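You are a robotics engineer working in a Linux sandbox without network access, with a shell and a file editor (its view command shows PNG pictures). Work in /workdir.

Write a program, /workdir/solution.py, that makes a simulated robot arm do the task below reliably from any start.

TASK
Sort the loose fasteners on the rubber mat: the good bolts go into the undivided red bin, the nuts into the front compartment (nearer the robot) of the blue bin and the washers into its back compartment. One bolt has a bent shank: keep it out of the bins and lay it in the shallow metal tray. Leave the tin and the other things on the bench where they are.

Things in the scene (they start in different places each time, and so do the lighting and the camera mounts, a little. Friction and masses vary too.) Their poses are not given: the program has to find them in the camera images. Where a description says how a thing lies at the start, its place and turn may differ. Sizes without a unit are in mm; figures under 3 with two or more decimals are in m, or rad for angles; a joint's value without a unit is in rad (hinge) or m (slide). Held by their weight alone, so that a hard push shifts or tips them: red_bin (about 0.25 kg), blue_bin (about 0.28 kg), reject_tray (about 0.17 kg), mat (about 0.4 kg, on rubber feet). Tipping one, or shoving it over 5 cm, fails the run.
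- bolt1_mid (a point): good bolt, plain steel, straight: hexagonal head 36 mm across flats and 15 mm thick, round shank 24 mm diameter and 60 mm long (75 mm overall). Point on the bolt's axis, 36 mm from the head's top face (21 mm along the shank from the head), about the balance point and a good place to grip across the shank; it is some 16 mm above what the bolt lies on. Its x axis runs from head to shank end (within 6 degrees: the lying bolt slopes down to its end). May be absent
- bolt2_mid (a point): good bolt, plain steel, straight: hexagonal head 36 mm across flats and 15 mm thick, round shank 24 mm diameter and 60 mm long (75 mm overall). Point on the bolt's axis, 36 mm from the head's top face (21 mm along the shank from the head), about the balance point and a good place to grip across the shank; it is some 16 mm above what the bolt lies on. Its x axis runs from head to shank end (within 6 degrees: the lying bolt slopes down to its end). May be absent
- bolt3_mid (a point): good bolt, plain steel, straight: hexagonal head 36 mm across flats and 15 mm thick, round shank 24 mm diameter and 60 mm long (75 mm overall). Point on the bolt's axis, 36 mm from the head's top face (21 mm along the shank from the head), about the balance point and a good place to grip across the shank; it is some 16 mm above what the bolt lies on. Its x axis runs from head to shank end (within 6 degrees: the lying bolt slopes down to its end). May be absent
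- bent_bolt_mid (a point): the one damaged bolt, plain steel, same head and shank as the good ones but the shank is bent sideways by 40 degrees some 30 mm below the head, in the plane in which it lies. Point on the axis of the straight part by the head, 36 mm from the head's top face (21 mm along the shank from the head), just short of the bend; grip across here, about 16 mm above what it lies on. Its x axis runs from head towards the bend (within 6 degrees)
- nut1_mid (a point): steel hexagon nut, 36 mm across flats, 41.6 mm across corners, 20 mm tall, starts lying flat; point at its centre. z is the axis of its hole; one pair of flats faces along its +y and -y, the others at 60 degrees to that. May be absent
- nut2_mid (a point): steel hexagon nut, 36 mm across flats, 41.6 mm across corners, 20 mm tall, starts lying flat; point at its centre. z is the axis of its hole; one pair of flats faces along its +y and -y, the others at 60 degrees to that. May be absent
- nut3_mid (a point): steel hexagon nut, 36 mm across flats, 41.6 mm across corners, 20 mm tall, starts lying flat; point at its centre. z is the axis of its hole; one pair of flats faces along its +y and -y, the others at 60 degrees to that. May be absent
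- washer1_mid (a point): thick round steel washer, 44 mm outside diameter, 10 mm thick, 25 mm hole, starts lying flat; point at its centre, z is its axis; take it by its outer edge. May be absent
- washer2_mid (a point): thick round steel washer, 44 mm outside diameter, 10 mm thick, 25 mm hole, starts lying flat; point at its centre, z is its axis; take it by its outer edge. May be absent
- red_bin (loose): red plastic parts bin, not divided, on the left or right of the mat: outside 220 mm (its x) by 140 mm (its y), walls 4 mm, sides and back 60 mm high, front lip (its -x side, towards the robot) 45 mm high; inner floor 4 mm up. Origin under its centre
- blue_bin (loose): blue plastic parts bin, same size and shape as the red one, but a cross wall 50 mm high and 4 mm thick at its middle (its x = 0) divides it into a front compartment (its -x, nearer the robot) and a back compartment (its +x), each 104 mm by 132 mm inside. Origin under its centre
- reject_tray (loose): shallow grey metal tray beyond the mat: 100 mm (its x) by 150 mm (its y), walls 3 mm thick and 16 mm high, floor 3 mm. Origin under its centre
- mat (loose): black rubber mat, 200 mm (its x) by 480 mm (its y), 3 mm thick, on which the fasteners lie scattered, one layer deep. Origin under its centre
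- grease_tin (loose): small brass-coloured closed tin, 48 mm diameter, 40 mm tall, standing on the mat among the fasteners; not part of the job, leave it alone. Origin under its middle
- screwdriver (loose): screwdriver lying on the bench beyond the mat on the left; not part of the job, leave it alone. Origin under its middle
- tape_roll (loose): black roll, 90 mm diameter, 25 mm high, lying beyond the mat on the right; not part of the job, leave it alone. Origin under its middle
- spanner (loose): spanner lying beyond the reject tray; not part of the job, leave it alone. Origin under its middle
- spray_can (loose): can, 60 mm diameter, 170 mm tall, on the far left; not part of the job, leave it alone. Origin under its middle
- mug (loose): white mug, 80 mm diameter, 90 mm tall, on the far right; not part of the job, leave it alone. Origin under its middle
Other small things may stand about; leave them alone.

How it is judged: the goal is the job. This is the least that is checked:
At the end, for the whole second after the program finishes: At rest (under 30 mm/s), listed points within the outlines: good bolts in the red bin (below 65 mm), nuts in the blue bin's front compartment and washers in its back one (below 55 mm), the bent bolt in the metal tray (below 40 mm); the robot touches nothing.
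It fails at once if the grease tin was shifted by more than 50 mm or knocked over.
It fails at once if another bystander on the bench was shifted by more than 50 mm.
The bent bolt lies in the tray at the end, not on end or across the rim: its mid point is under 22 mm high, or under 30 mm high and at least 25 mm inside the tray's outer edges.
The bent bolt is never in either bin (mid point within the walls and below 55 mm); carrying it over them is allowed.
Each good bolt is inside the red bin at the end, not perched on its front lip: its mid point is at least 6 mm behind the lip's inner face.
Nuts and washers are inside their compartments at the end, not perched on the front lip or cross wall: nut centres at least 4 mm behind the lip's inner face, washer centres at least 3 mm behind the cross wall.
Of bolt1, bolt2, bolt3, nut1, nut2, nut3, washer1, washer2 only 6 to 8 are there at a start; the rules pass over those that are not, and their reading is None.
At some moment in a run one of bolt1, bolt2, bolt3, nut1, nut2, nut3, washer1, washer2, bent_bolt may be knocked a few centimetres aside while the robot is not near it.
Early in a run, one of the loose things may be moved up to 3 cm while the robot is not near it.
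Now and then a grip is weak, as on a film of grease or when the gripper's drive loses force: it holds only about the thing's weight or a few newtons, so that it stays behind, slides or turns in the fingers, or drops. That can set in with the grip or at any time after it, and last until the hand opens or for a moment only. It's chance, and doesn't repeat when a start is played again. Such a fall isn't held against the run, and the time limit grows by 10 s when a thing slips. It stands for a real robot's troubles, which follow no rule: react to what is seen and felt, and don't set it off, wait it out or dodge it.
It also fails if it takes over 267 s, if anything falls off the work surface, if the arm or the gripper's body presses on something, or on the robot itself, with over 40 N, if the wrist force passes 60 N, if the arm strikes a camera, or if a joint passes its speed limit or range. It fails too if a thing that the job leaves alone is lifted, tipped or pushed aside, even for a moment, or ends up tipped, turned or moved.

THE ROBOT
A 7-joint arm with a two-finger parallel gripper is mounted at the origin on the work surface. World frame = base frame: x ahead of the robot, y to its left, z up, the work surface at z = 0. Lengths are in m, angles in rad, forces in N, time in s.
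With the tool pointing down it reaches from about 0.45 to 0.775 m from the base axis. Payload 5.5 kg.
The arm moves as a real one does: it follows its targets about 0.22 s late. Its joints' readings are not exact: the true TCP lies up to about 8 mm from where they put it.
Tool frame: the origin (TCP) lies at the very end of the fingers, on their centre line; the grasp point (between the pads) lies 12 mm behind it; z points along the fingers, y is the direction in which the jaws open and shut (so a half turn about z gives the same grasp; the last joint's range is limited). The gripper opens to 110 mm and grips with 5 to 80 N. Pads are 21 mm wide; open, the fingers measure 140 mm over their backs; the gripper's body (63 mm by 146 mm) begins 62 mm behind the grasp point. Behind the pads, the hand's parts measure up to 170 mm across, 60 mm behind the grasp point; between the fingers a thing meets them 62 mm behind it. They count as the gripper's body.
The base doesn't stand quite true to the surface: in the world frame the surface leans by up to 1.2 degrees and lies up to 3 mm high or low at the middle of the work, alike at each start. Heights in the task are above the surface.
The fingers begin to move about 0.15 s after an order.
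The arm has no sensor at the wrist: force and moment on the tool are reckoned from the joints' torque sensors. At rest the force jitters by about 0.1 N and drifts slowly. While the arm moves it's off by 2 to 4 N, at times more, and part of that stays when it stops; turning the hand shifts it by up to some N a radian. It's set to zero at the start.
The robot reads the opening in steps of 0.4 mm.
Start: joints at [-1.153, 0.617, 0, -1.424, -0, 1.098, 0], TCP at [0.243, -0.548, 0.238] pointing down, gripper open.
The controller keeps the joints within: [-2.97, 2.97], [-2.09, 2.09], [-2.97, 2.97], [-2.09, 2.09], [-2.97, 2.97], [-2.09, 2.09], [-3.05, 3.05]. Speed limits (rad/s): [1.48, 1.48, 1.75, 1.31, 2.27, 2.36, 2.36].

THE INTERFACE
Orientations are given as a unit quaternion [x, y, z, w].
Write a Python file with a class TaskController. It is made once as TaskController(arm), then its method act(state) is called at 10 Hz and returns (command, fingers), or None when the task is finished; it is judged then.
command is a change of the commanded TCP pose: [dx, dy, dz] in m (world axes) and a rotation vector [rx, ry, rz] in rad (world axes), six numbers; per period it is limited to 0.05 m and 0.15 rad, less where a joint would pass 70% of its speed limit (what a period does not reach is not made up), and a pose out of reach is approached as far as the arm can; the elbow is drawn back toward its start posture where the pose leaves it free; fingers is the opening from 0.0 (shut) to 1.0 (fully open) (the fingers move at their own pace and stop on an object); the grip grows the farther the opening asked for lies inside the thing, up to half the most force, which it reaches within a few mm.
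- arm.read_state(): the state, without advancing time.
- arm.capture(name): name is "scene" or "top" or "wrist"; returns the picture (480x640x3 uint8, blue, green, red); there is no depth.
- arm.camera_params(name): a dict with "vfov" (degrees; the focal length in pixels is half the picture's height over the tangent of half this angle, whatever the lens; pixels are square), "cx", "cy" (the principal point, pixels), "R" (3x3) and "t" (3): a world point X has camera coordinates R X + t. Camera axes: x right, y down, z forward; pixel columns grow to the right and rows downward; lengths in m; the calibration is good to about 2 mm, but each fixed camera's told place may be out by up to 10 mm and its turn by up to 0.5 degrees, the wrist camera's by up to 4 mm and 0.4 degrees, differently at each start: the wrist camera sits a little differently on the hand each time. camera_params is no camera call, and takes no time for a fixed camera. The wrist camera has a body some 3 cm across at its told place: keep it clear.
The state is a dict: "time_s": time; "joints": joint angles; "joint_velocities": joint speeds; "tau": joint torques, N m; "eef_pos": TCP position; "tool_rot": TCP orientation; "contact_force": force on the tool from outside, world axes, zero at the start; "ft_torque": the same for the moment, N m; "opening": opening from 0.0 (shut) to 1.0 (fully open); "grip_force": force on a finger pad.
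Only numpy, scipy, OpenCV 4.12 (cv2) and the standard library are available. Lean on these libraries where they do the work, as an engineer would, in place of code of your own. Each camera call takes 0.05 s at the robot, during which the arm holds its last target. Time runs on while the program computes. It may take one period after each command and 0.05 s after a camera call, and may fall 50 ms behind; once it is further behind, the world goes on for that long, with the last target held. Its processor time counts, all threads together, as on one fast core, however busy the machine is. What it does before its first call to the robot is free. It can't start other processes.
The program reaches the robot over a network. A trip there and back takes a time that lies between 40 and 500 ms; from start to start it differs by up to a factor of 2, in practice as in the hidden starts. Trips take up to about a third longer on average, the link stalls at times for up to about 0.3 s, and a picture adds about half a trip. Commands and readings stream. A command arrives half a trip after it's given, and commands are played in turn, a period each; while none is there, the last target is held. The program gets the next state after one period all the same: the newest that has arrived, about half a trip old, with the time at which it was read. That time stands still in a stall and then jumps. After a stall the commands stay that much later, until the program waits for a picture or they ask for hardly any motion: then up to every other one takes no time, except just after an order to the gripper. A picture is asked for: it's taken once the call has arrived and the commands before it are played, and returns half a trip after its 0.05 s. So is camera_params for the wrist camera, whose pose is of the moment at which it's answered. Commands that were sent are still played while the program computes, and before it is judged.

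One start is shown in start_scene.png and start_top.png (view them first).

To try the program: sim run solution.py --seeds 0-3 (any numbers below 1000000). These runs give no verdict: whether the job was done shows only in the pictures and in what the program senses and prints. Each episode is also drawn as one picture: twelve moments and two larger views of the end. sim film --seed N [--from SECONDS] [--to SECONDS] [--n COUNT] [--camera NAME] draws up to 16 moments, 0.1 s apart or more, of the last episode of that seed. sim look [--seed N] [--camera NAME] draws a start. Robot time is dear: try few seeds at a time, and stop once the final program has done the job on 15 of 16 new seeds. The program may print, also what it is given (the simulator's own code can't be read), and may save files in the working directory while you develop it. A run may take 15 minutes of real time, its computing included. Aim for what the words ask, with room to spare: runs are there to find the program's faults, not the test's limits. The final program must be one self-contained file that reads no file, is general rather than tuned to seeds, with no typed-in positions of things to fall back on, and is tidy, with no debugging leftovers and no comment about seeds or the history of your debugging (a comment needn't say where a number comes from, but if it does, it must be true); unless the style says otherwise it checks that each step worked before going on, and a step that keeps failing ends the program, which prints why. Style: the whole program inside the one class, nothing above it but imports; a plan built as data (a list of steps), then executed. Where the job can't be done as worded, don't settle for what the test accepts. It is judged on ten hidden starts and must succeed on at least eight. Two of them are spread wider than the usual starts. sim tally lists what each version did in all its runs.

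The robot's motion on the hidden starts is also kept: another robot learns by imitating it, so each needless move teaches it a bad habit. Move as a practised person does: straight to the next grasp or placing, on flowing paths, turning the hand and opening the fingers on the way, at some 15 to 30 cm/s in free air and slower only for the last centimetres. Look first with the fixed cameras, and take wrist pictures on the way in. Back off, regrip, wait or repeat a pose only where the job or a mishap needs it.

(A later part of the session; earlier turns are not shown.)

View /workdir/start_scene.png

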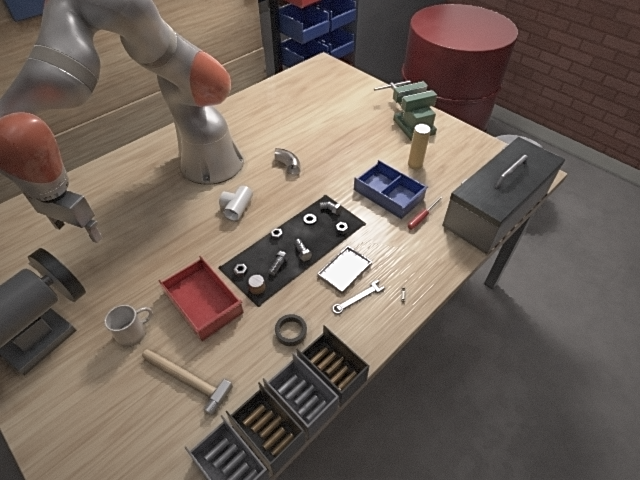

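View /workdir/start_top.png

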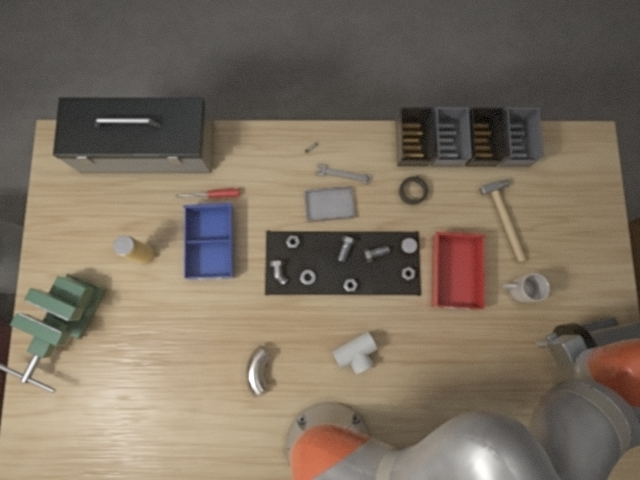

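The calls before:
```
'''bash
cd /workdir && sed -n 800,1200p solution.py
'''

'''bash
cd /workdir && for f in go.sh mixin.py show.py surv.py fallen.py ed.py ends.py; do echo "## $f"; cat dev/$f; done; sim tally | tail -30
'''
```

```text
        self.slide(pose, face, self.ground(pose), view["camera"])
        spread = (0.005, 0.005, 0.010, 0.15) if "sigma" in model else (0.003, 0.003, 0.001, 0.1)
        fit = self.fit_edges(shade, view, self.outline(view["camera"], model, pose, 0.003), pose, spread, (7, 4, 2, 2), 0.3)
        return dict(fit, model=rival["model"], face=face, merit=rival["score"] + 0.5 * fit["support"])

    @staticmethod
    def slide(pose, face, height, camera):
        """Moves a pose to another height, along the line of sight to its point `face` high."""
        eye = -np.linalg.solve(camera[:, :3], camera[:, 3])
        pose[:2] = eye[:2] + (pose[:2] - eye[:2]) * (eye[2] - face - height) / (eye[2] - face - pose[2])
        pose[2] = height

    def at_home(self, part):
        name, middle, half = self.HOMES[self.kind(part)]
        local = self.relative(np.vstack(self.footprints(part)), self.things[name]["pose"])
        return bool((np.abs(local - (middle, 0)) < np.add(half, 0.002 if name == "tray" else 0.005)).all())

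    # ------------------------------------------------------------------ vision

    @staticmethod
    def lens(params):
        focal = 240 / np.tan(np.radians(params["vfov"] / 2))
        return np.array([[focal, 0, params["cx"]], [0, focal, params["cy"]], [0, 0, 1]])

    @staticmethod
    def project(camera, points):
        pixels = points @ camera[:, :3].T + camera[:, 3]
        return pixels[:, :2] / pixels[:, 2:]

    @staticmethod
    def rectify(picture, camera, corner, shape, cell):
        """The picture laid on the level plane through `corner`; rows run along x, columns along y."""
        plane = np.array([[0, cell, corner[0]], [cell, 0, corner[1]], [0, 0, corner[2]], [0, 0, 1]])
        return cv2.warpPerspective(picture, camera @ plane, (int(shape[1]), int(shape[0])), flags=cv2.INTER_LINEAR | cv2.WARP_INVERSE_MAP)

    def cell_positions(self, corner, shape):
        return np.moveaxis(np.indices(shape), 0, -1) * self.CELL + corner[:2]

    def calibrate_wrist(self):
        """Finds the wrist camera's matrix in the hand's frame, corrected by where it sees the fingertips."""
        picture, params = self.arm.capture("wrist"), self.arm.camera_params("wrist")
        hand = np.eye(4)
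        hand[:3, :3] = (self.attitude * Rotation.from_euler("y", np.pi)).as_matrix()
        hand[:3, 3] = self.state["eef_pos"]
        told = self.lens(params) @ np.column_stack([params["R"], params["t"]]) @ hand
        lines = []
        for side in (1, -1):
            x, pad, back = self.PAD / 2, side * self.opening() / 2, side * (self.opening() / 2 + self.FINGER)
            chain = np.array([(x, back, 0.045), (x, back, 0), (x, pad, 0), (-x, pad, 0), (-x, pad, 0.024)])[::side]
            lines += [chain[k:k + 2] for k in range(4)]
        edges = self.pieces(lines, 0.002, 0.0015)
        shade = -np.float32(cv2.GaussianBlur(picture, (0, 0), 0.8).max(2)) / 255
        view = dict(camera=told, hidden=np.zeros(shade.shape, np.uint8))
        fit = self.fit_edges(shade, view, edges, np.zeros(4), (0.004, 0.004, 0.004, 0.005), (14, 8, 4, 2, 2))
        trusted = fit["support"] > 0.4 and np.linalg.norm(fit["pose"][:3]) < 0.007
        self.wrist = told @ self.matrix(fit["pose"] * trusted)

    @staticmethod
    def likeness(picture, name, strictness=0.0):
        """How much each pixel has the colour of the named thing, from 0 to 1."""
        b, g, r = (np.float32(channel) for channel in cv2.split(picture))
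        high = np.maximum(np.maximum(b, g), r) + 1
        if name == "red":
            level = ((r - g) / high - 0.2 - strictness) * 4
        elif name == "blue":
            level = ((b - r) / high - 0.05) * 2.5
        elif name == "mat":
            level = (0.65 - high / np.percentile(high, 70)) * 6 - np.abs(b - r) / 30
        else:
            level = np.minimum((0.25 - (high - np.minimum(np.minimum(b, g), r)) / high) * 9, high / 20 - 2)
        return np.clip(level, 0, 1)

    @staticmethod
    def steel_map(view, softness=0.0):
        """Small grey things that stand out from the mat, the bench or a bin, from 0 to 1.

        `softness` keeps the map from saturating, which would close the holes in a blurred picture."""
        value = np.float32(view.max(2))
        saturation = (value - view.min(2)) / (value + 1)
        bright = np.percentile(value, 97)
        wood = (saturation > 0.15) & (saturation < 0.45) & (value > 0.6 * bright)
        limit = np.median(saturation[wood]) if wood.mean() > 0.08 else 0.3
        dark = (value > 0) & (value < 0.5 * bright) & (saturation < 0.3)
        mat = np.median(value[dark]) if dark.mean() > 0.1 else 0.25 * bright
        grey = np.clip((0.88 - saturation / limit) * 4, 0, 1)
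        ground = cv2.morphologyEx(cv2.medianBlur(np.where(grey > 0.1, value, 0), 5), cv2.MORPH_OPEN, np.ones((25, 25)))
        return np.float32(grey * (1 - np.exp(-np.maximum(value - 1.15 * np.maximum(ground, mat), 0) / (0.6 * mat + 10 + softness * bright))))

    def match_shape(self, picture, name, corner, extent):
        """Score and pose of the best match for a box or a tall bystander in a part of a top picture."""
        cell, rim = 0.005, 0.015
        if name in self.TALL:
            length, width, level, turns = self.TALL[name][0], self.TALL[name][0], self.TALL[name][1], [0]
        else:
            length, width, level, turns = *self.BOXES[name][:2], 0.7 * self.BOXES[name][2], np.arange(-40, 41, 2)
        half = int(np.hypot(length, width) / 2 / cell) + 3
        corner = np.array([corner[0] - half * cell, corner[1] - half * cell, level])
        view = self.likeness(self.rectify(picture, self.top_camera(), corner, np.divide(extent, cell) + 2 * half + 1, cell), name)
        x, y = np.mgrid[-half:half + 1, -half:half + 1] * cell
        matches = []
        for yaw in np.radians(turns):
            c, s = np.cos(yaw), np.sin(yaw)
            out = np.maximum(np.abs(c * x + s * y) - length / 2, np.abs(c * y - s * x) - width / 2)
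            if name in self.TALL:
                out = np.hypot(x, y) - length / 2
            inside, border = out < 0, (out >= 0) & (out < rim)
            scores = cv2.matchTemplate(view, np.float32(inside / inside.sum() - border / border.sum()), cv2.TM_CCORR)
            _, score, _, (col, row) = cv2.minMaxLoc(scores)
            matches.append((score, np.array([corner[0] + (row + half) * cell, corner[1] + (col + half) * cell, 0, yaw])))
        return max(matches, key=lambda match: match[0])

    def match_parts(self, steel, corner, area, thread=None, part=None):
        """Things in a steel map whose centres lie in `area`; for each, its rival readings, best first.

        A thread map, if given, counts towards the bolts' scores. Readings that agree with what is known
        of `part` are favoured, and it is also looked for in the ways in which it may have tumbled."""
        names, yaws, shapes, threads, supports = self.templates
        size = 2 * self.HALF + 1
        likely = area & (cv2.GaussianBlur(steel, (0, 0), 5) > 0.1)
        rows, cols = np.nonzero(likely & (np.indices(steel.shape).sum(0) % 2 == 0))

        def correlate(image, templates, use):
            windows = np.lib.stride_tricks.sliding_window_view(np.pad(image, self.HALF), (size, size))
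            patches, support = windows[rows, cols].reshape(len(rows), size * size), supports[use].T
            return patches @ templates[use].T / np.sqrt(patches ** 2 @ support - (patches @ support) ** 2 / support.sum(0) + 3)

        upset = self.kind(part) if part and (part["fallen"] or self.kind(part) == "bent") else None
        use = np.flatnonzero([self.models[name]["kind"] == upset or not self.models[name].get("tumbled") for name in names])
        scores = correlate(steel, shapes, use)
        if part:
            bolts = threads[use].any(1)
            scores[:, bolts] = 0.6 * scores[:, bolts] + 0.45 * correlate(thread, threads, use[bolts])
            scores += 0.06 * (bolts & (names[use] == part["model"]) & (np.cos(yaws[use] - part["pose"][3]) > 0.9))
        found, peaks = [], scores.max(1)
        while peaks.size and peaks.max() > 0.45:
            at = peaks.argmax()
            distance = np.hypot(rows - rows[at], cols - cols[at])
            close = np.flatnonzero(distance < 10)
            best, rivals = scores[close].max(0), []
            while best.max() > -1:
                k = best.argmax()
                i, name, yaw = close[scores[close, k].argmax()], names[use[k]], yaws[use[k]]
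                pose = np.array([corner[0] + rows[i] * self.CELL, corner[1] + cols[i] * self.CELL, 0, self.wrap(yaw)])
                rivals.append(dict(model=str(name), score=best[k], pose=pose))
                best[(names[use] == name) & (np.cos(yaws[use] - yaw) > 0.6)] = -1
            found.append(rivals)
            peaks[distance < 18] = 0
        return found

    def outline(self, camera, model, pose, step):
        """Short pieces (starts, ends) of a model's visible outline, running so that it lies on one side."""
        rings = []
        for solid in model["solids"] + ([model["hole"]] if "hole" in model else []):
            pixels = np.float32(self.project(camera, self.placed(solid, pose)))
            order = cv2.convexHull(pixels, clockwise=solid is model.get("hole"), returnPoints=False).ravel()
            rings.append((solid[order], pixels[order]))
        starts, ends = [], []
        for ring, _ in rings:
            start, end = self.pieces([np.vstack([ring, ring[:1]])], step / 4, step)
            covers = [pixels for other, pixels in rings if other is not ring and "hole" not in model]
            bare = [all(cv2.pointPolygonTest(cover, point, True) < -1 for cover in covers)
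                    for point in self.project(camera, self.placed(start, pose))]
            starts.append(start[bare])
            ends.append(end[bare])
        return np.vstack(starts), np.vstack(ends)

    def fit_edges(self, shade, view, edges, pose, spread, reaches, either_above=np.inf):
        """Moves a pose until its outline lies on edges of `shade`, searching `reaches` pixels in turn.

        The thing is brighter than its surroundings, or may be darker where those exceed `either_above`.
        Its support is the share of the visible outline that met an edge."""
        starts, ends = edges
        camera, middles, prior, stiffness = view["camera"], (starts + ends) / 2, pose, np.array(spread) ** -2.0
        for reach in reaches:
            at = self.project(camera, self.placed(middles, pose))
            along = self.project(camera, self.placed(ends, pose)) - at
            normal = along[:, ::-1] * (1, -1) / (np.linalg.norm(along, axis=1, keepdims=True) + 1e-9)
            offsets = np.arange(-reach - 1, reach + 1.1, 0.5)
            grid = np.float32(at[:, None] + offsets[:, None] * normal[:, None])
            sideways = np.float32(normal[:, None, ::-1] * (1.5, -1.5))
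            profile = np.mean([cv2.remap(shade, grid + k * sideways, None, cv2.INTER_LINEAR, borderMode=cv2.BORDER_REPLICATE)
                               for k in (-1, 0, 1)], axis=0)
            blocked = cv2.remap(view["hidden"], grid, None, cv2.INTER_NEAREST, borderValue=1)
            drop = profile[:, :-2] - profile[:, 2:]
            drop = np.maximum(drop, -drop * (profile[:, 2:] > either_above)) * (1 - blocked[:, 1:-1])
            peak = 1 + np.argmax(drop[:, 1:-1] * np.exp(-0.5 * (offsets[2:-2] / reach) ** 2), axis=1)
            left, top, right = (drop[np.arange(len(at)), peak + k] for k in (-1, 0, 1))
            shift = offsets[peak + 1] + np.clip(0.25 * (right - left) / np.maximum(2 * top - left - right, 1e-6), -0.5, 0.5)
            visible = blocked[:, len(offsets) // 2] == 0
            weight = visible * np.clip(top / 0.025 - 0.3, 0, 1)
            jacobian = np.column_stack([((self.project(camera, self.placed(middles, pose + 1e-4 * axis)) - at) * normal).sum(1) / 1e-4
                                        for axis in np.eye(4)])
            change = np.zeros(4)
            for _ in range(5):
                trust = weight / (1 + ((shift - jacobian @ change) / (0.3 * reach)) ** 2)
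                covariance = np.linalg.inv(jacobian.T * trust @ jacobian + np.diag(stiffness))
                change = covariance @ (jacobian.T @ (trust * shift) + (prior - pose) * stiffness)
            pose = pose + change
        met = weight * np.exp(-0.5 * ((shift - jacobian @ change) / (0.5 * reaches[-1])) ** 2)
        return {"pose": pose, "support": met.sum() / max(visible.sum(), 25), "in view": visible.mean(),
                "depth doubt": np.sqrt(covariance[2, 2])}

    # ------------------------------------------------------ shapes and frames

    def make_models(self):
        """Each thing as convex solids (for nuts, washers and the tin: the top face), and how it is handled.

        grips: (offset along x, first yaw and yaw step in degrees, width, penalty); tips: the fingertips'
        height when gripping; settle: how near that, in mm, they must be before they close; merit: the
        least with which a sight of it is believed; sigma: how well its apparent size tells its height;
        turn: the span of yaws in which it looks different; thread: the threaded part's core;
        pile: how much higher it is let go over others of its kind; tumbled: a way of lying that only comes from a fall or a knock."""
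        def disc(radius, count, z):
            return np.column_stack([self.circle(radius, count), np.full(count, z)])

        def rod(begin, end, radius, count=16, origin=0.0, turn=Rotation.identity(), height=0.0162, slope=0.1):
            points = np.vstack([np.column_stack([np.full(count, x), self.circle(radius, count)]) for x in (begin, end)])
            points = turn.apply(points) + (origin, 0, height)
            points[:, 2] -= slope * points[:, 0]
            return points

        head = rod(-0.033, -0.018, 0.0205, 6)
        bolt = dict(turn=360, pile=0.030, tips=0.0075, settle=6, merit=0.72)
        across = (0, 0, 180, 0.024, 0)
        models = {
            "nut": dict(kind="nut", solids=[disc(0.01995, 6, 0.019)], hole=disc(0.0115, 6, 0.019), turn=60, pile=0.017,
                        tips=0.008, settle=6, merit=0.9, sigma=0.0025, grips=[(0, 0, 60, 0.036, 0)]),
            "washer": dict(kind="washer", solids=[disc(0.02185, 24, 0.010)], hole=disc(0.0124, 24, 0.010), turn=10, pile=0.008,
                           tips=0.0046, settle=2, merit=0.9, sigma=0.0013, grips=[(0, 0, 5, 0.044, 0)]),
            "tin": dict(kind="tin", solids=[disc(0.02225, 24, 0.040)], turn=10, merit=0.95, sigma=0.0015),
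            "bolt": dict(bolt, kind="bolt", solids=[head, rod(-0.018, 0.042, 0.012)], thread=rod(0.0, 0.042, 0.008),
                         grips=[across, (0.015, 0, 180, 0.024, 0.008), (0.0045, 90, 180, 0.075, 0.015)])}
        for roll in (0, 60, 120, 180):      # the bent bolt can lie on any flat of its head that keeps its tip up
            tip = dict(origin=0.012, turn=Rotation.from_euler("zx", [40, roll], degrees=True))
            models[f"bent {roll}"] = dict(bolt, kind="bent", solids=[head, rod(-0.018, 0.015, 0.012), rod(0, 0.030, 0.012, **tip)],
                                          thread=rod(0.006, 0.030, 0.008, **tip), grips=[across], tumbled=roll > 0)
        for kind, thickness, radius, count, height in (("nut", 0.020, 0.0205, 6, 0.018), ("washer", 0.010, 0.022, 24, 0.022)):
            models[f"{kind} on edge"] = dict(
                kind=kind, solids=[rod(-thickness / 2, thickness / 2, radius, count, height=height, slope=0)], turn=180,
                pile=0.017, tips=0.010, settle=6, merit=0.85, grips=[(0, 90, 180, thickness, 0)], tumbled=True)
        for name, (diameter, height, _) in self.TALL.items():
            models[name] = dict(solids=[disc(diameter / 2, 16, height)])
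        for name, (length, width, height, _) in self.BOXES.items():
            x, y, wall = length / 2, width / 2, 0.004
            models[name] = dict(solids=[self.cuboid((-x, x), (-y, y), (0, height))])
            if name != "mat":
                models[name]["walls"] = [self.cuboid(xs, ys, [height]) for side in (1, -1) for xs, ys in (
                    ((side * x, side * (x - wall)), (-y, y)), ((-x, x), (side * y, side * (y - wall))))]
            if name in ("red", "blue"):
                # Outer edges of the rim, whose back overhangs; the walls below it mirror the bench.
                corners = np.array([(-x, -y), (-x, y), (x + 0.006, y), (x + 0.006, -y), (-x, -y)])
                models[name]["rim"] = self.pieces([np.column_stack([corners[k:k + 2], np.full(2, height if k else 0.045)])
                                                   for k in range(4)], 0.012, 0.006)
        models["blue"]["walls"].append(self.cuboid((-0.002, 0.002), (-0.07, 0.07), [0.05]))
        return models

    def pieces(self, lines, margin, step):
        """Short pieces (starts, ends) spread along polylines, `margin` clear of their ends."""
        marks = [np.arange(margin, self.lengths(line)[-1] - margin, step) for line in lines]
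        return tuple(np.vstack([self.along(line, at + d) for line, at in zip(lines, marks)]) for d in (-1e-4, 1e-4))

    def make_templates(self):
        """Top views of the parts every 10 degrees: names, yaws, shapes, threads and the area that each is matched on."""
        size, fine = 2 * self.HALF + 1, 4

        def draw(solids, yaw):
            canvas = np.zeros((fine * size, fine * size), np.float32)
            for solid in solids:
                cells = (self.placed(solid, (0, 0, 0, yaw))[:, 1::-1] / self.CELL + size / 2) * fine - 0.5
                cv2.fillConvexPoly(canvas, cv2.convexHull(np.int32(np.round(cells))), 1)
            return cv2.resize(canvas, (size, size), interpolation=cv2.INTER_AREA)

        def normalised(image, support):
            image = cv2.GaussianBlur(image, (0, 0), 1.0)
            image = (image - image[support].mean()) * support
            return image.ravel() / (np.linalg.norm(image) + 1e-9)

        rows = []
        for name, model in self.models.items():
            for yaw in np.radians(np.arange(0, model.get("turn", 0), 10)):
                body, hole, thread = (draw(solids, yaw) for solids in (
                    model["solids"], *([model[key]] if key in model else [] for key in ("hole", "thread"))))
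                shine = cv2.erode(body, np.ones((3, 3))) * thread.any()      # a bolt is brightest along its middle
                support = cv2.dilate(body, cv2.getStructuringElement(cv2.MORPH_ELLIPSE, (9, 9))) > 0.5
                rows.append((name, yaw, normalised(body - hole + shine, support), normalised(thread, support), np.float32(support.ravel())))
        return tuple(np.array(column) for column in zip(*rows))

    @staticmethod
    def circle(radius, count):
        angle = np.arange(count) * 2 * np.pi / count
        return radius * np.column_stack([np.cos(angle), np.sin(angle)])

    @staticmethod
    def cuboid(xs, ys, zs):
        return np.array([(x, y, z) for x in xs for y in ys for z in zs], float)

    @staticmethod
    def lengths(line):
        """Distance along a polyline to each of its points."""
        return np.append(0, np.cumsum(np.linalg.norm(np.diff(line, axis=0), axis=1)))

    def along(self, line, distances):
        """Points at these distances along a polyline."""
        return np.column_stack([np.interp(distances, self.lengths(line), axis) for axis in line.T])

    @staticmethod
    def wrap(angle):
        return (angle + np.pi) % (2 * np.pi) - np.pi

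    @staticmethod
    def matrix(pose):
        c, s = np.cos(pose[3]), np.sin(pose[3])
        return np.array([[c, -s, 0, pose[0]], [s, c, 0, pose[1]], [0, 0, 1, pose[2]], [0, 0, 0, 1]])

    def placed(self, points, pose):
        """Points given in the frame `pose`, in world coordinates."""
        return points @ self.matrix(pose)[:3, :3].T + pose[:3]

    def compose(self, frame, local):
        """A pose given in `frame`, in world coordinates."""
        return np.append(self.placed(np.array(local[:3]), frame), frame[3] + local[3])

    def relative(self, poses, frame):
        """World poses, or just their leading coordinates, as seen from `frame`."""
        local = poses - frame[:np.shape(poses)[-1]]
        local[..., :2] = local[..., :2] @ self.matrix(frame)[:2, :2]
        return local
```

```text
## go.sh
#!/bin/bash
cd /workdir; mkdir -p runs; I="${2:-dict()}"
(cat solution.py; sed "s/__INJECT__/$I/" dev/mixin.py) > dev/logged.py
sim run dev/logged.py --seeds $1 > /tmp/out.txt; grep -v "printed:\|drawn" /tmp/out.txt | sed 's/(forces smoothed.*limit)//' | awk '/saved/{if($0==l)next; l=$0} {print}'; python3 dev/ends.py; sim tally | tail -2 | head -1
## mixin.py


import pickle as _pk, time as _tm, copy as _cp, os as _os
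_Base = TaskController
class TaskController(_Base):
    INJECT = __INJECT__
    def __init__(s, arm):
        super().__init__(arm); s.log=[]; s.views=[]; s.tops=[]; s.cpu=[]; s.nplace=0; s.force_open=0; s.tp=None
    def snap(s):
        return _cp.deepcopy({k:getattr(s,k) for k in 'state target rest gap top wrist top_shift top_errors floor_information floor_evidence things parts held'.split()})
    def act(s, st):
        t=_tm.process_time()
        try: r=super().act(st)
        except Exception:
            import traceback; print(traceback.format_exc()); r=None
        if r is not None and s.held and s.tp is not None:
            s.tp-=1
            if s.tp==0: s.force_open=2; s.ow=s.held['width']+.004; s.tp=None; print('  INJECT drop',s.held['part']['model'],np.round(st['eef_pos'],3))
        if r is not None and s.force_open>0: s.force_open-=1; r=(r[0],s.ow/.11)
        s.log.append((st,s.target.copy(),r,_tm.process_time()-t,s.held is not None))
        if r is None or st['contact_force'][2]>22 or (len(s.log)>getattr(s,'saved',0)+30 and st['grip_force']<1 and r[0][2]==0):
            s.saved=len(s.log)
            name='/workdir/runs/%s_%05d.pkl'%(s.INJECT.get('tag','r'),int(s.top[0,3]*1000)%100000)
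            if r is None or len(s.log)<60: print('saved',name)
            _pk.dump(dict(log=s.log,views=s.views,tops=s.tops,first=s.first_picture,end=s.snap()),open(name,'wb'))
        return r
    def place(s,part):
        s.nplace+=1; s.tp=s.INJECT.get(s.nplace) or s.INJECT.pop(s.kind(part),None)
        yield from super().place(part); s.tp=None
        if s.INJECT.get('peek') and s.kind(part) in ('bent','bolt'):
            yield from s.rise(); v=yield from s.look(); sn=s.snap(); i=[p is part for p in s.parts].index(True); sn['parts'][i]['sorted']=False
            s.views.append(dict(what='locate',view=v,snap=sn,i=i,radius=.06))
    def locate(s,view,part,radius):
        rec=dict(what='locate',view=view,snap=s.snap(),i=[p is part for p in s.parts].index(True),radius=radius); s.views.append(rec)
        r=super().locate(view,part,radius); rec['out']=_cp.deepcopy(part); return r
    def fit_box(s,view,name):
        rec=dict(what='box',view=view,snap=s.snap(),name=name)
        if s.held: s.views.append(rec)
        r=super().fit_box(view,name); rec['out']=_cp.deepcopy(s.things[name]); return r
    def update_parts(s,pic):
        s.tops.append((pic,s.snap())); super().update_parts(pic)
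    def look(s):
        s0=s.state; rec=np.array(s.recent); tg=s.target.copy(); n=len(s.log); cap=s.arm.capture; S=[]
        class A:
            def __getattr__(a,k): return getattr(arm,k)
            def capture(a,k): r=arm.capture(k); S.append(arm.read_state()); return r
        arm=s.arm; s.arm=A()
        v=yield from super().look()
        s.arm=arm; v['timing']=dict(s0=s0,recent=rec,target=tg,S=S,n=n); return v
## show.py
import sys,pickle,numpy as np,cv2,copy,time,importlib.util
sys.path.insert(0,'/workdir'); from solution import TaskController
np.set_printoptions(precision=3,suppress=True,linewidth=170)
c=TaskController(None)
def restore(snap):
    for k,v in copy.deepcopy(snap).items(): setattr(c,k,v)
    for p in c.parts: p.setdefault('put off',0); p['model']={'bent left':'bent 0','bent right':'bent 180'}.get(p['model'],p['model'])
def draw(im,P,m,pose,col):
    a,b=c.models[m].get('rim') or c.outline(P,c.models[m],pose,0.003 if m not in c.BOXES else .006)
    for u in c.project(P,c.placed(a,pose)): cv2.circle(im,tuple(np.int32(np.round(u))),1,col,-1)
fits=[]; _f=c.fit_edges
def fe(*a,**k): r=_f(*a,**k); fits.append(r); return r
c.fit_edges=fe
parts=[]; _p=c.fit_part
def fp(*a): r=_p(*a); parts.append((r['model'],a[2]['score'],r['support'],r['pose'].copy())); return r
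c.fit_part=fp
def replay(v):
    restore(v['snap']); im=v['view']['picture'].copy(); P=v['view']['camera']; fits.clear(); parts.clear(); t=time.process_time()
    if v['what']=='box':
        n=v['name']; p0=c.things[n]['pose'].copy(); ok=c.fit_box(v['view'],n); dt=time.process_time()-t; p=c.things[n]['pose']; draw(im,P,n,p,(0,255,0))
        txt=['%s %s d%s'%(n,[(round(float(f['support']),2),round(float(f['depth doubt'])*1e3,1)) for f in fits],np.round((p-p0)*1e3).astype(int)),'z%.1f floor%.1f'%(p[2]*1e3,c.floor(p)*1e3)]
    else:
        part=c.parts[v['i']]; p0=part['pose'].copy(); m0=part['model']
        try:
            cl=c.locate(v['view'],part,v['radius']); dt=time.process_time()-t; draw(im,P,part['model'],part['pose'],(0,255,0))
            if len(cl):
              for u in c.project(P,np.c_[cl,np.full(len(cl),.022)]): cv2.circle(im,tuple(np.int32(u)),0,(0,0,255),-1)
            txt=['%s>%s d%s %s'%(m0,part['model'],np.round((part['pose']-p0)*1e3).astype(int),'HOME'*part['sorted'])]
        except c.Mishap as e: txt=['%s FAIL'%m0]; dt=time.process_time()-t
        txt+=['%.2f %s %.2f %.2f %d z%.0f'%(s+.5*u,m,s,u,np.degrees(q[3]),q[2]*1e3) for m,s,u,q in sorted(parts,key=lambda x:-x[1]-.5*x[2])[:4]]
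    txt[0]='%.1fs %dms '%(c.state['time_s'],dt*1e3)+txt[0]
    im=im[40:400,70:570].copy()
    for j,x in enumerate(txt): cv2.putText(im,x,(3,14+15*j),0,.48,(0,0,0),3); cv2.putText(im,x,(3,14+15*j),0,.48,(0,255,255),1)
    return im,txt
def sheet(A,name='pics/a.png',n=4):
    while len(A)%n: A.append(A[0]*0)
    cv2.imwrite(name,np.vstack([np.hstack(A[i:i+n]) for i in range(0,len(A),n)]))
if __name__=='__main__':
    d=pickle.load(open(sys.argv[1],'rb')); t0,t1=(map(float,sys.argv[2:4]) if len(sys.argv)>2 else (0,999))
    sheet([replay(v)[0] for v in d['views'] if t0<=v['snap']['state']['time_s']<=t1][:20])
## surv.py
from show import *
import glob,collections
sh,_=pickle.load(open('data/p0.pkl','rb')); st=sh[0][3]; from scipy.spatial.transform import Rotation
class Arm:
    def capture(s,n): return s.im if n=='top' else sh[2][1]
    def camera_params(s,n): return sh[0][2] if n=='top' else sh[2][2]
c.arm=Arm(); c.state=st; c.attitude=Rotation.from_quat(st['tool_rot']); A=[]
ms=c.match_shape
def m2(p,n,*a): r=ms(p,n,*a); S[n]=round(r[0],2); return r
c.match_shape=m2
for s in range(int(sys.argv[1]),int(sys.argv[2])+1):
    c.arm.im=cv2.imread(f'looks/top_{s}.png'); c.things={}; c.parts=[]; S={}; c.survey()
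    f=c.scan_mat(c.arm.im,0); mg={}
    for r in f:
        k=c.kind(r[0]); mg[k]=min(mg.get(k,(9,9)),(round(float(r[0]['score']-next(x for x in r if c.kind(x)!=k)['score']),2),round(float(r[0]['score']),2)))
    n=collections.Counter(c.kind(p) for p in c.parts)
    print(s,list(S.values()),len(c.parts),[n[k] for k in('bolt','nut','washer','bent')],'min %.2f'%min(r[0]['score'] for r in f),{k:mg.get(k,(0,))[0] for k in('bolt','nut','washer','bent','tin')},'r',round(np.hypot(*c.things['tray']['pose'][:2]),2),round(np.hypot(*c.compose(c.things['blue']['pose'],(.054,0,0,0))[:2]),2))
    im=c.arm.im.copy()
    for t in list(c.things.values()):
        if t['model']!='mat': draw(im,c.top,t['model'],t['pose'],(0,255,0))
    for p in c.parts: cv2.putText(im,{'bent':'X'}.get(c.kind(p),c.kind(p)[0]),tuple(np.int32(c.project(c.top,p['pose'][None,:3])[0])+(5,-5)),0,.4,(0,255,255))
    A.append(im[150:350,100:580])
sheet(A)
## fallen.py
from show import *
import glob
A=[]
for f in sorted(glob.glob(sys.argv[1])):
    try: d=pickle.load(open(f,'rb'))
    except Exception as e: print(f,e); continue
    last=None
    for v in d['views']:
        if v['what']=='locate':
            p=v['snap']['parts'][v['i']]
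            if (p['fallen'] or p['failures'] or 'out' not in v) and p['failures']<4:
                im,txt=replay(v); im=cv2.resize(im,(400,288),interpolation=cv2.INTER_AREA); cv2.putText(im,f[-9:-4],(330,280),0,.5,(255,255,255)); A.append(im)
for k in range(0,len(A),25): sheet(A[k:k+25],'pics/%s.png'%'abcdefg'[k//25],5)
print(len(A))
## ed.py
class Ed:
    def __init__(s,f='solution.py'): s.f=f; s.s=open(f).read()
    def rep(s,a,b):
        assert s.s.count(a)==1,(s.s.count(a),a); s.s=s.s.replace(a,b)
    def fn(s,name,body):
        import re
        m=re.search(r'(    @staticmethod\n)?    def %s\(.*?(?=\n\n    (def |@static|# ---)|\Z)'%name,s.s,re.S); assert m,name
        s.s=s.s[:m.start()]+body.strip('\n')+s.s[m.end():]
    def save(s): open(s.f,'w').write(s.s)
## ends.py
import sys,cv2,numpy as np,re
txt=open('/tmp/out.txt').read(); A=[]
for s,f in re.findall(r'seed (\d+) drawn, picture: (\S+)',txt):
    im=cv2.imread(f); top=im[675:,600:][90:350,60:560]; top=cv2.resize(top,None,fx=1.4,fy=1.4,interpolation=cv2.INTER_CUBIC); w=cv2.resize(im[675:1045,100:500],(250,top.shape[0]*250//364*0+231)); w=np.vstack([w,np.zeros((top.shape[0]-231,250,3),np.uint8)])
    x=np.hstack([top,w]); cv2.putText(x,s,(710,300),0,1,(0,255,255),2); A.append(x)
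if len(A)%2: A.append(A[0]*0)
cv2.imwrite('/workdir/pics/ends.png',np.vstack([np.hstack(A[i:i+2]) for i in range(0,len(A),2)]))
version 1, dev/probe.py: 1 runs, on seeds 0; peak wrist force 1 N, highest fall 0 mm, largest shift of a thing to be left alone 0 mm
version 2, dev/probe.py: 8 runs, on seeds 1-8; peak wrist force 2 N, highest fall 0 mm, largest shift of a thing to be left alone 0 mm
version 3, dev/logged.py: 1 runs, on seeds 1; peak wrist force 22 N, highest fall 1 mm, largest shift of a thing to be left alone 7 mm
version 4, dev/touchrun.py: 4 runs, on seeds 1-4; peak wrist force 32 N, highest fall 0 mm, largest shift of a thing to be left alone 0 mm
version 5, dev/logged.py: 4 runs, on seeds 2-5; peak wrist force 64 N, highest fall 7 mm, largest shift of a thing to be left alone 0 mm
version 6, dev/logged.py: 6 runs, on seeds 2-7; peak wrist force 62 N, highest fall 7 mm, largest shift of a thing to be left alone 0 mm
version 7, dev/touchrun.py: 1 runs, on seeds 1; peak wrist force 7 N, highest fall 0 mm, largest shift of a thing to be left alone 0 mm
version 8, dev/logged.py: 6 runs, on seeds 2-7; peak wrist force 34 N, highest fall 13 mm, largest shift of a thing to be left alone 0 mm
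version 9, dev/logged.py: 4 runs, on seeds 8-11; peak wrist force 67 N, highest fall 88 mm, largest shift of a thing to be left alone 0 mm
The program as it stands hasn't run.
```

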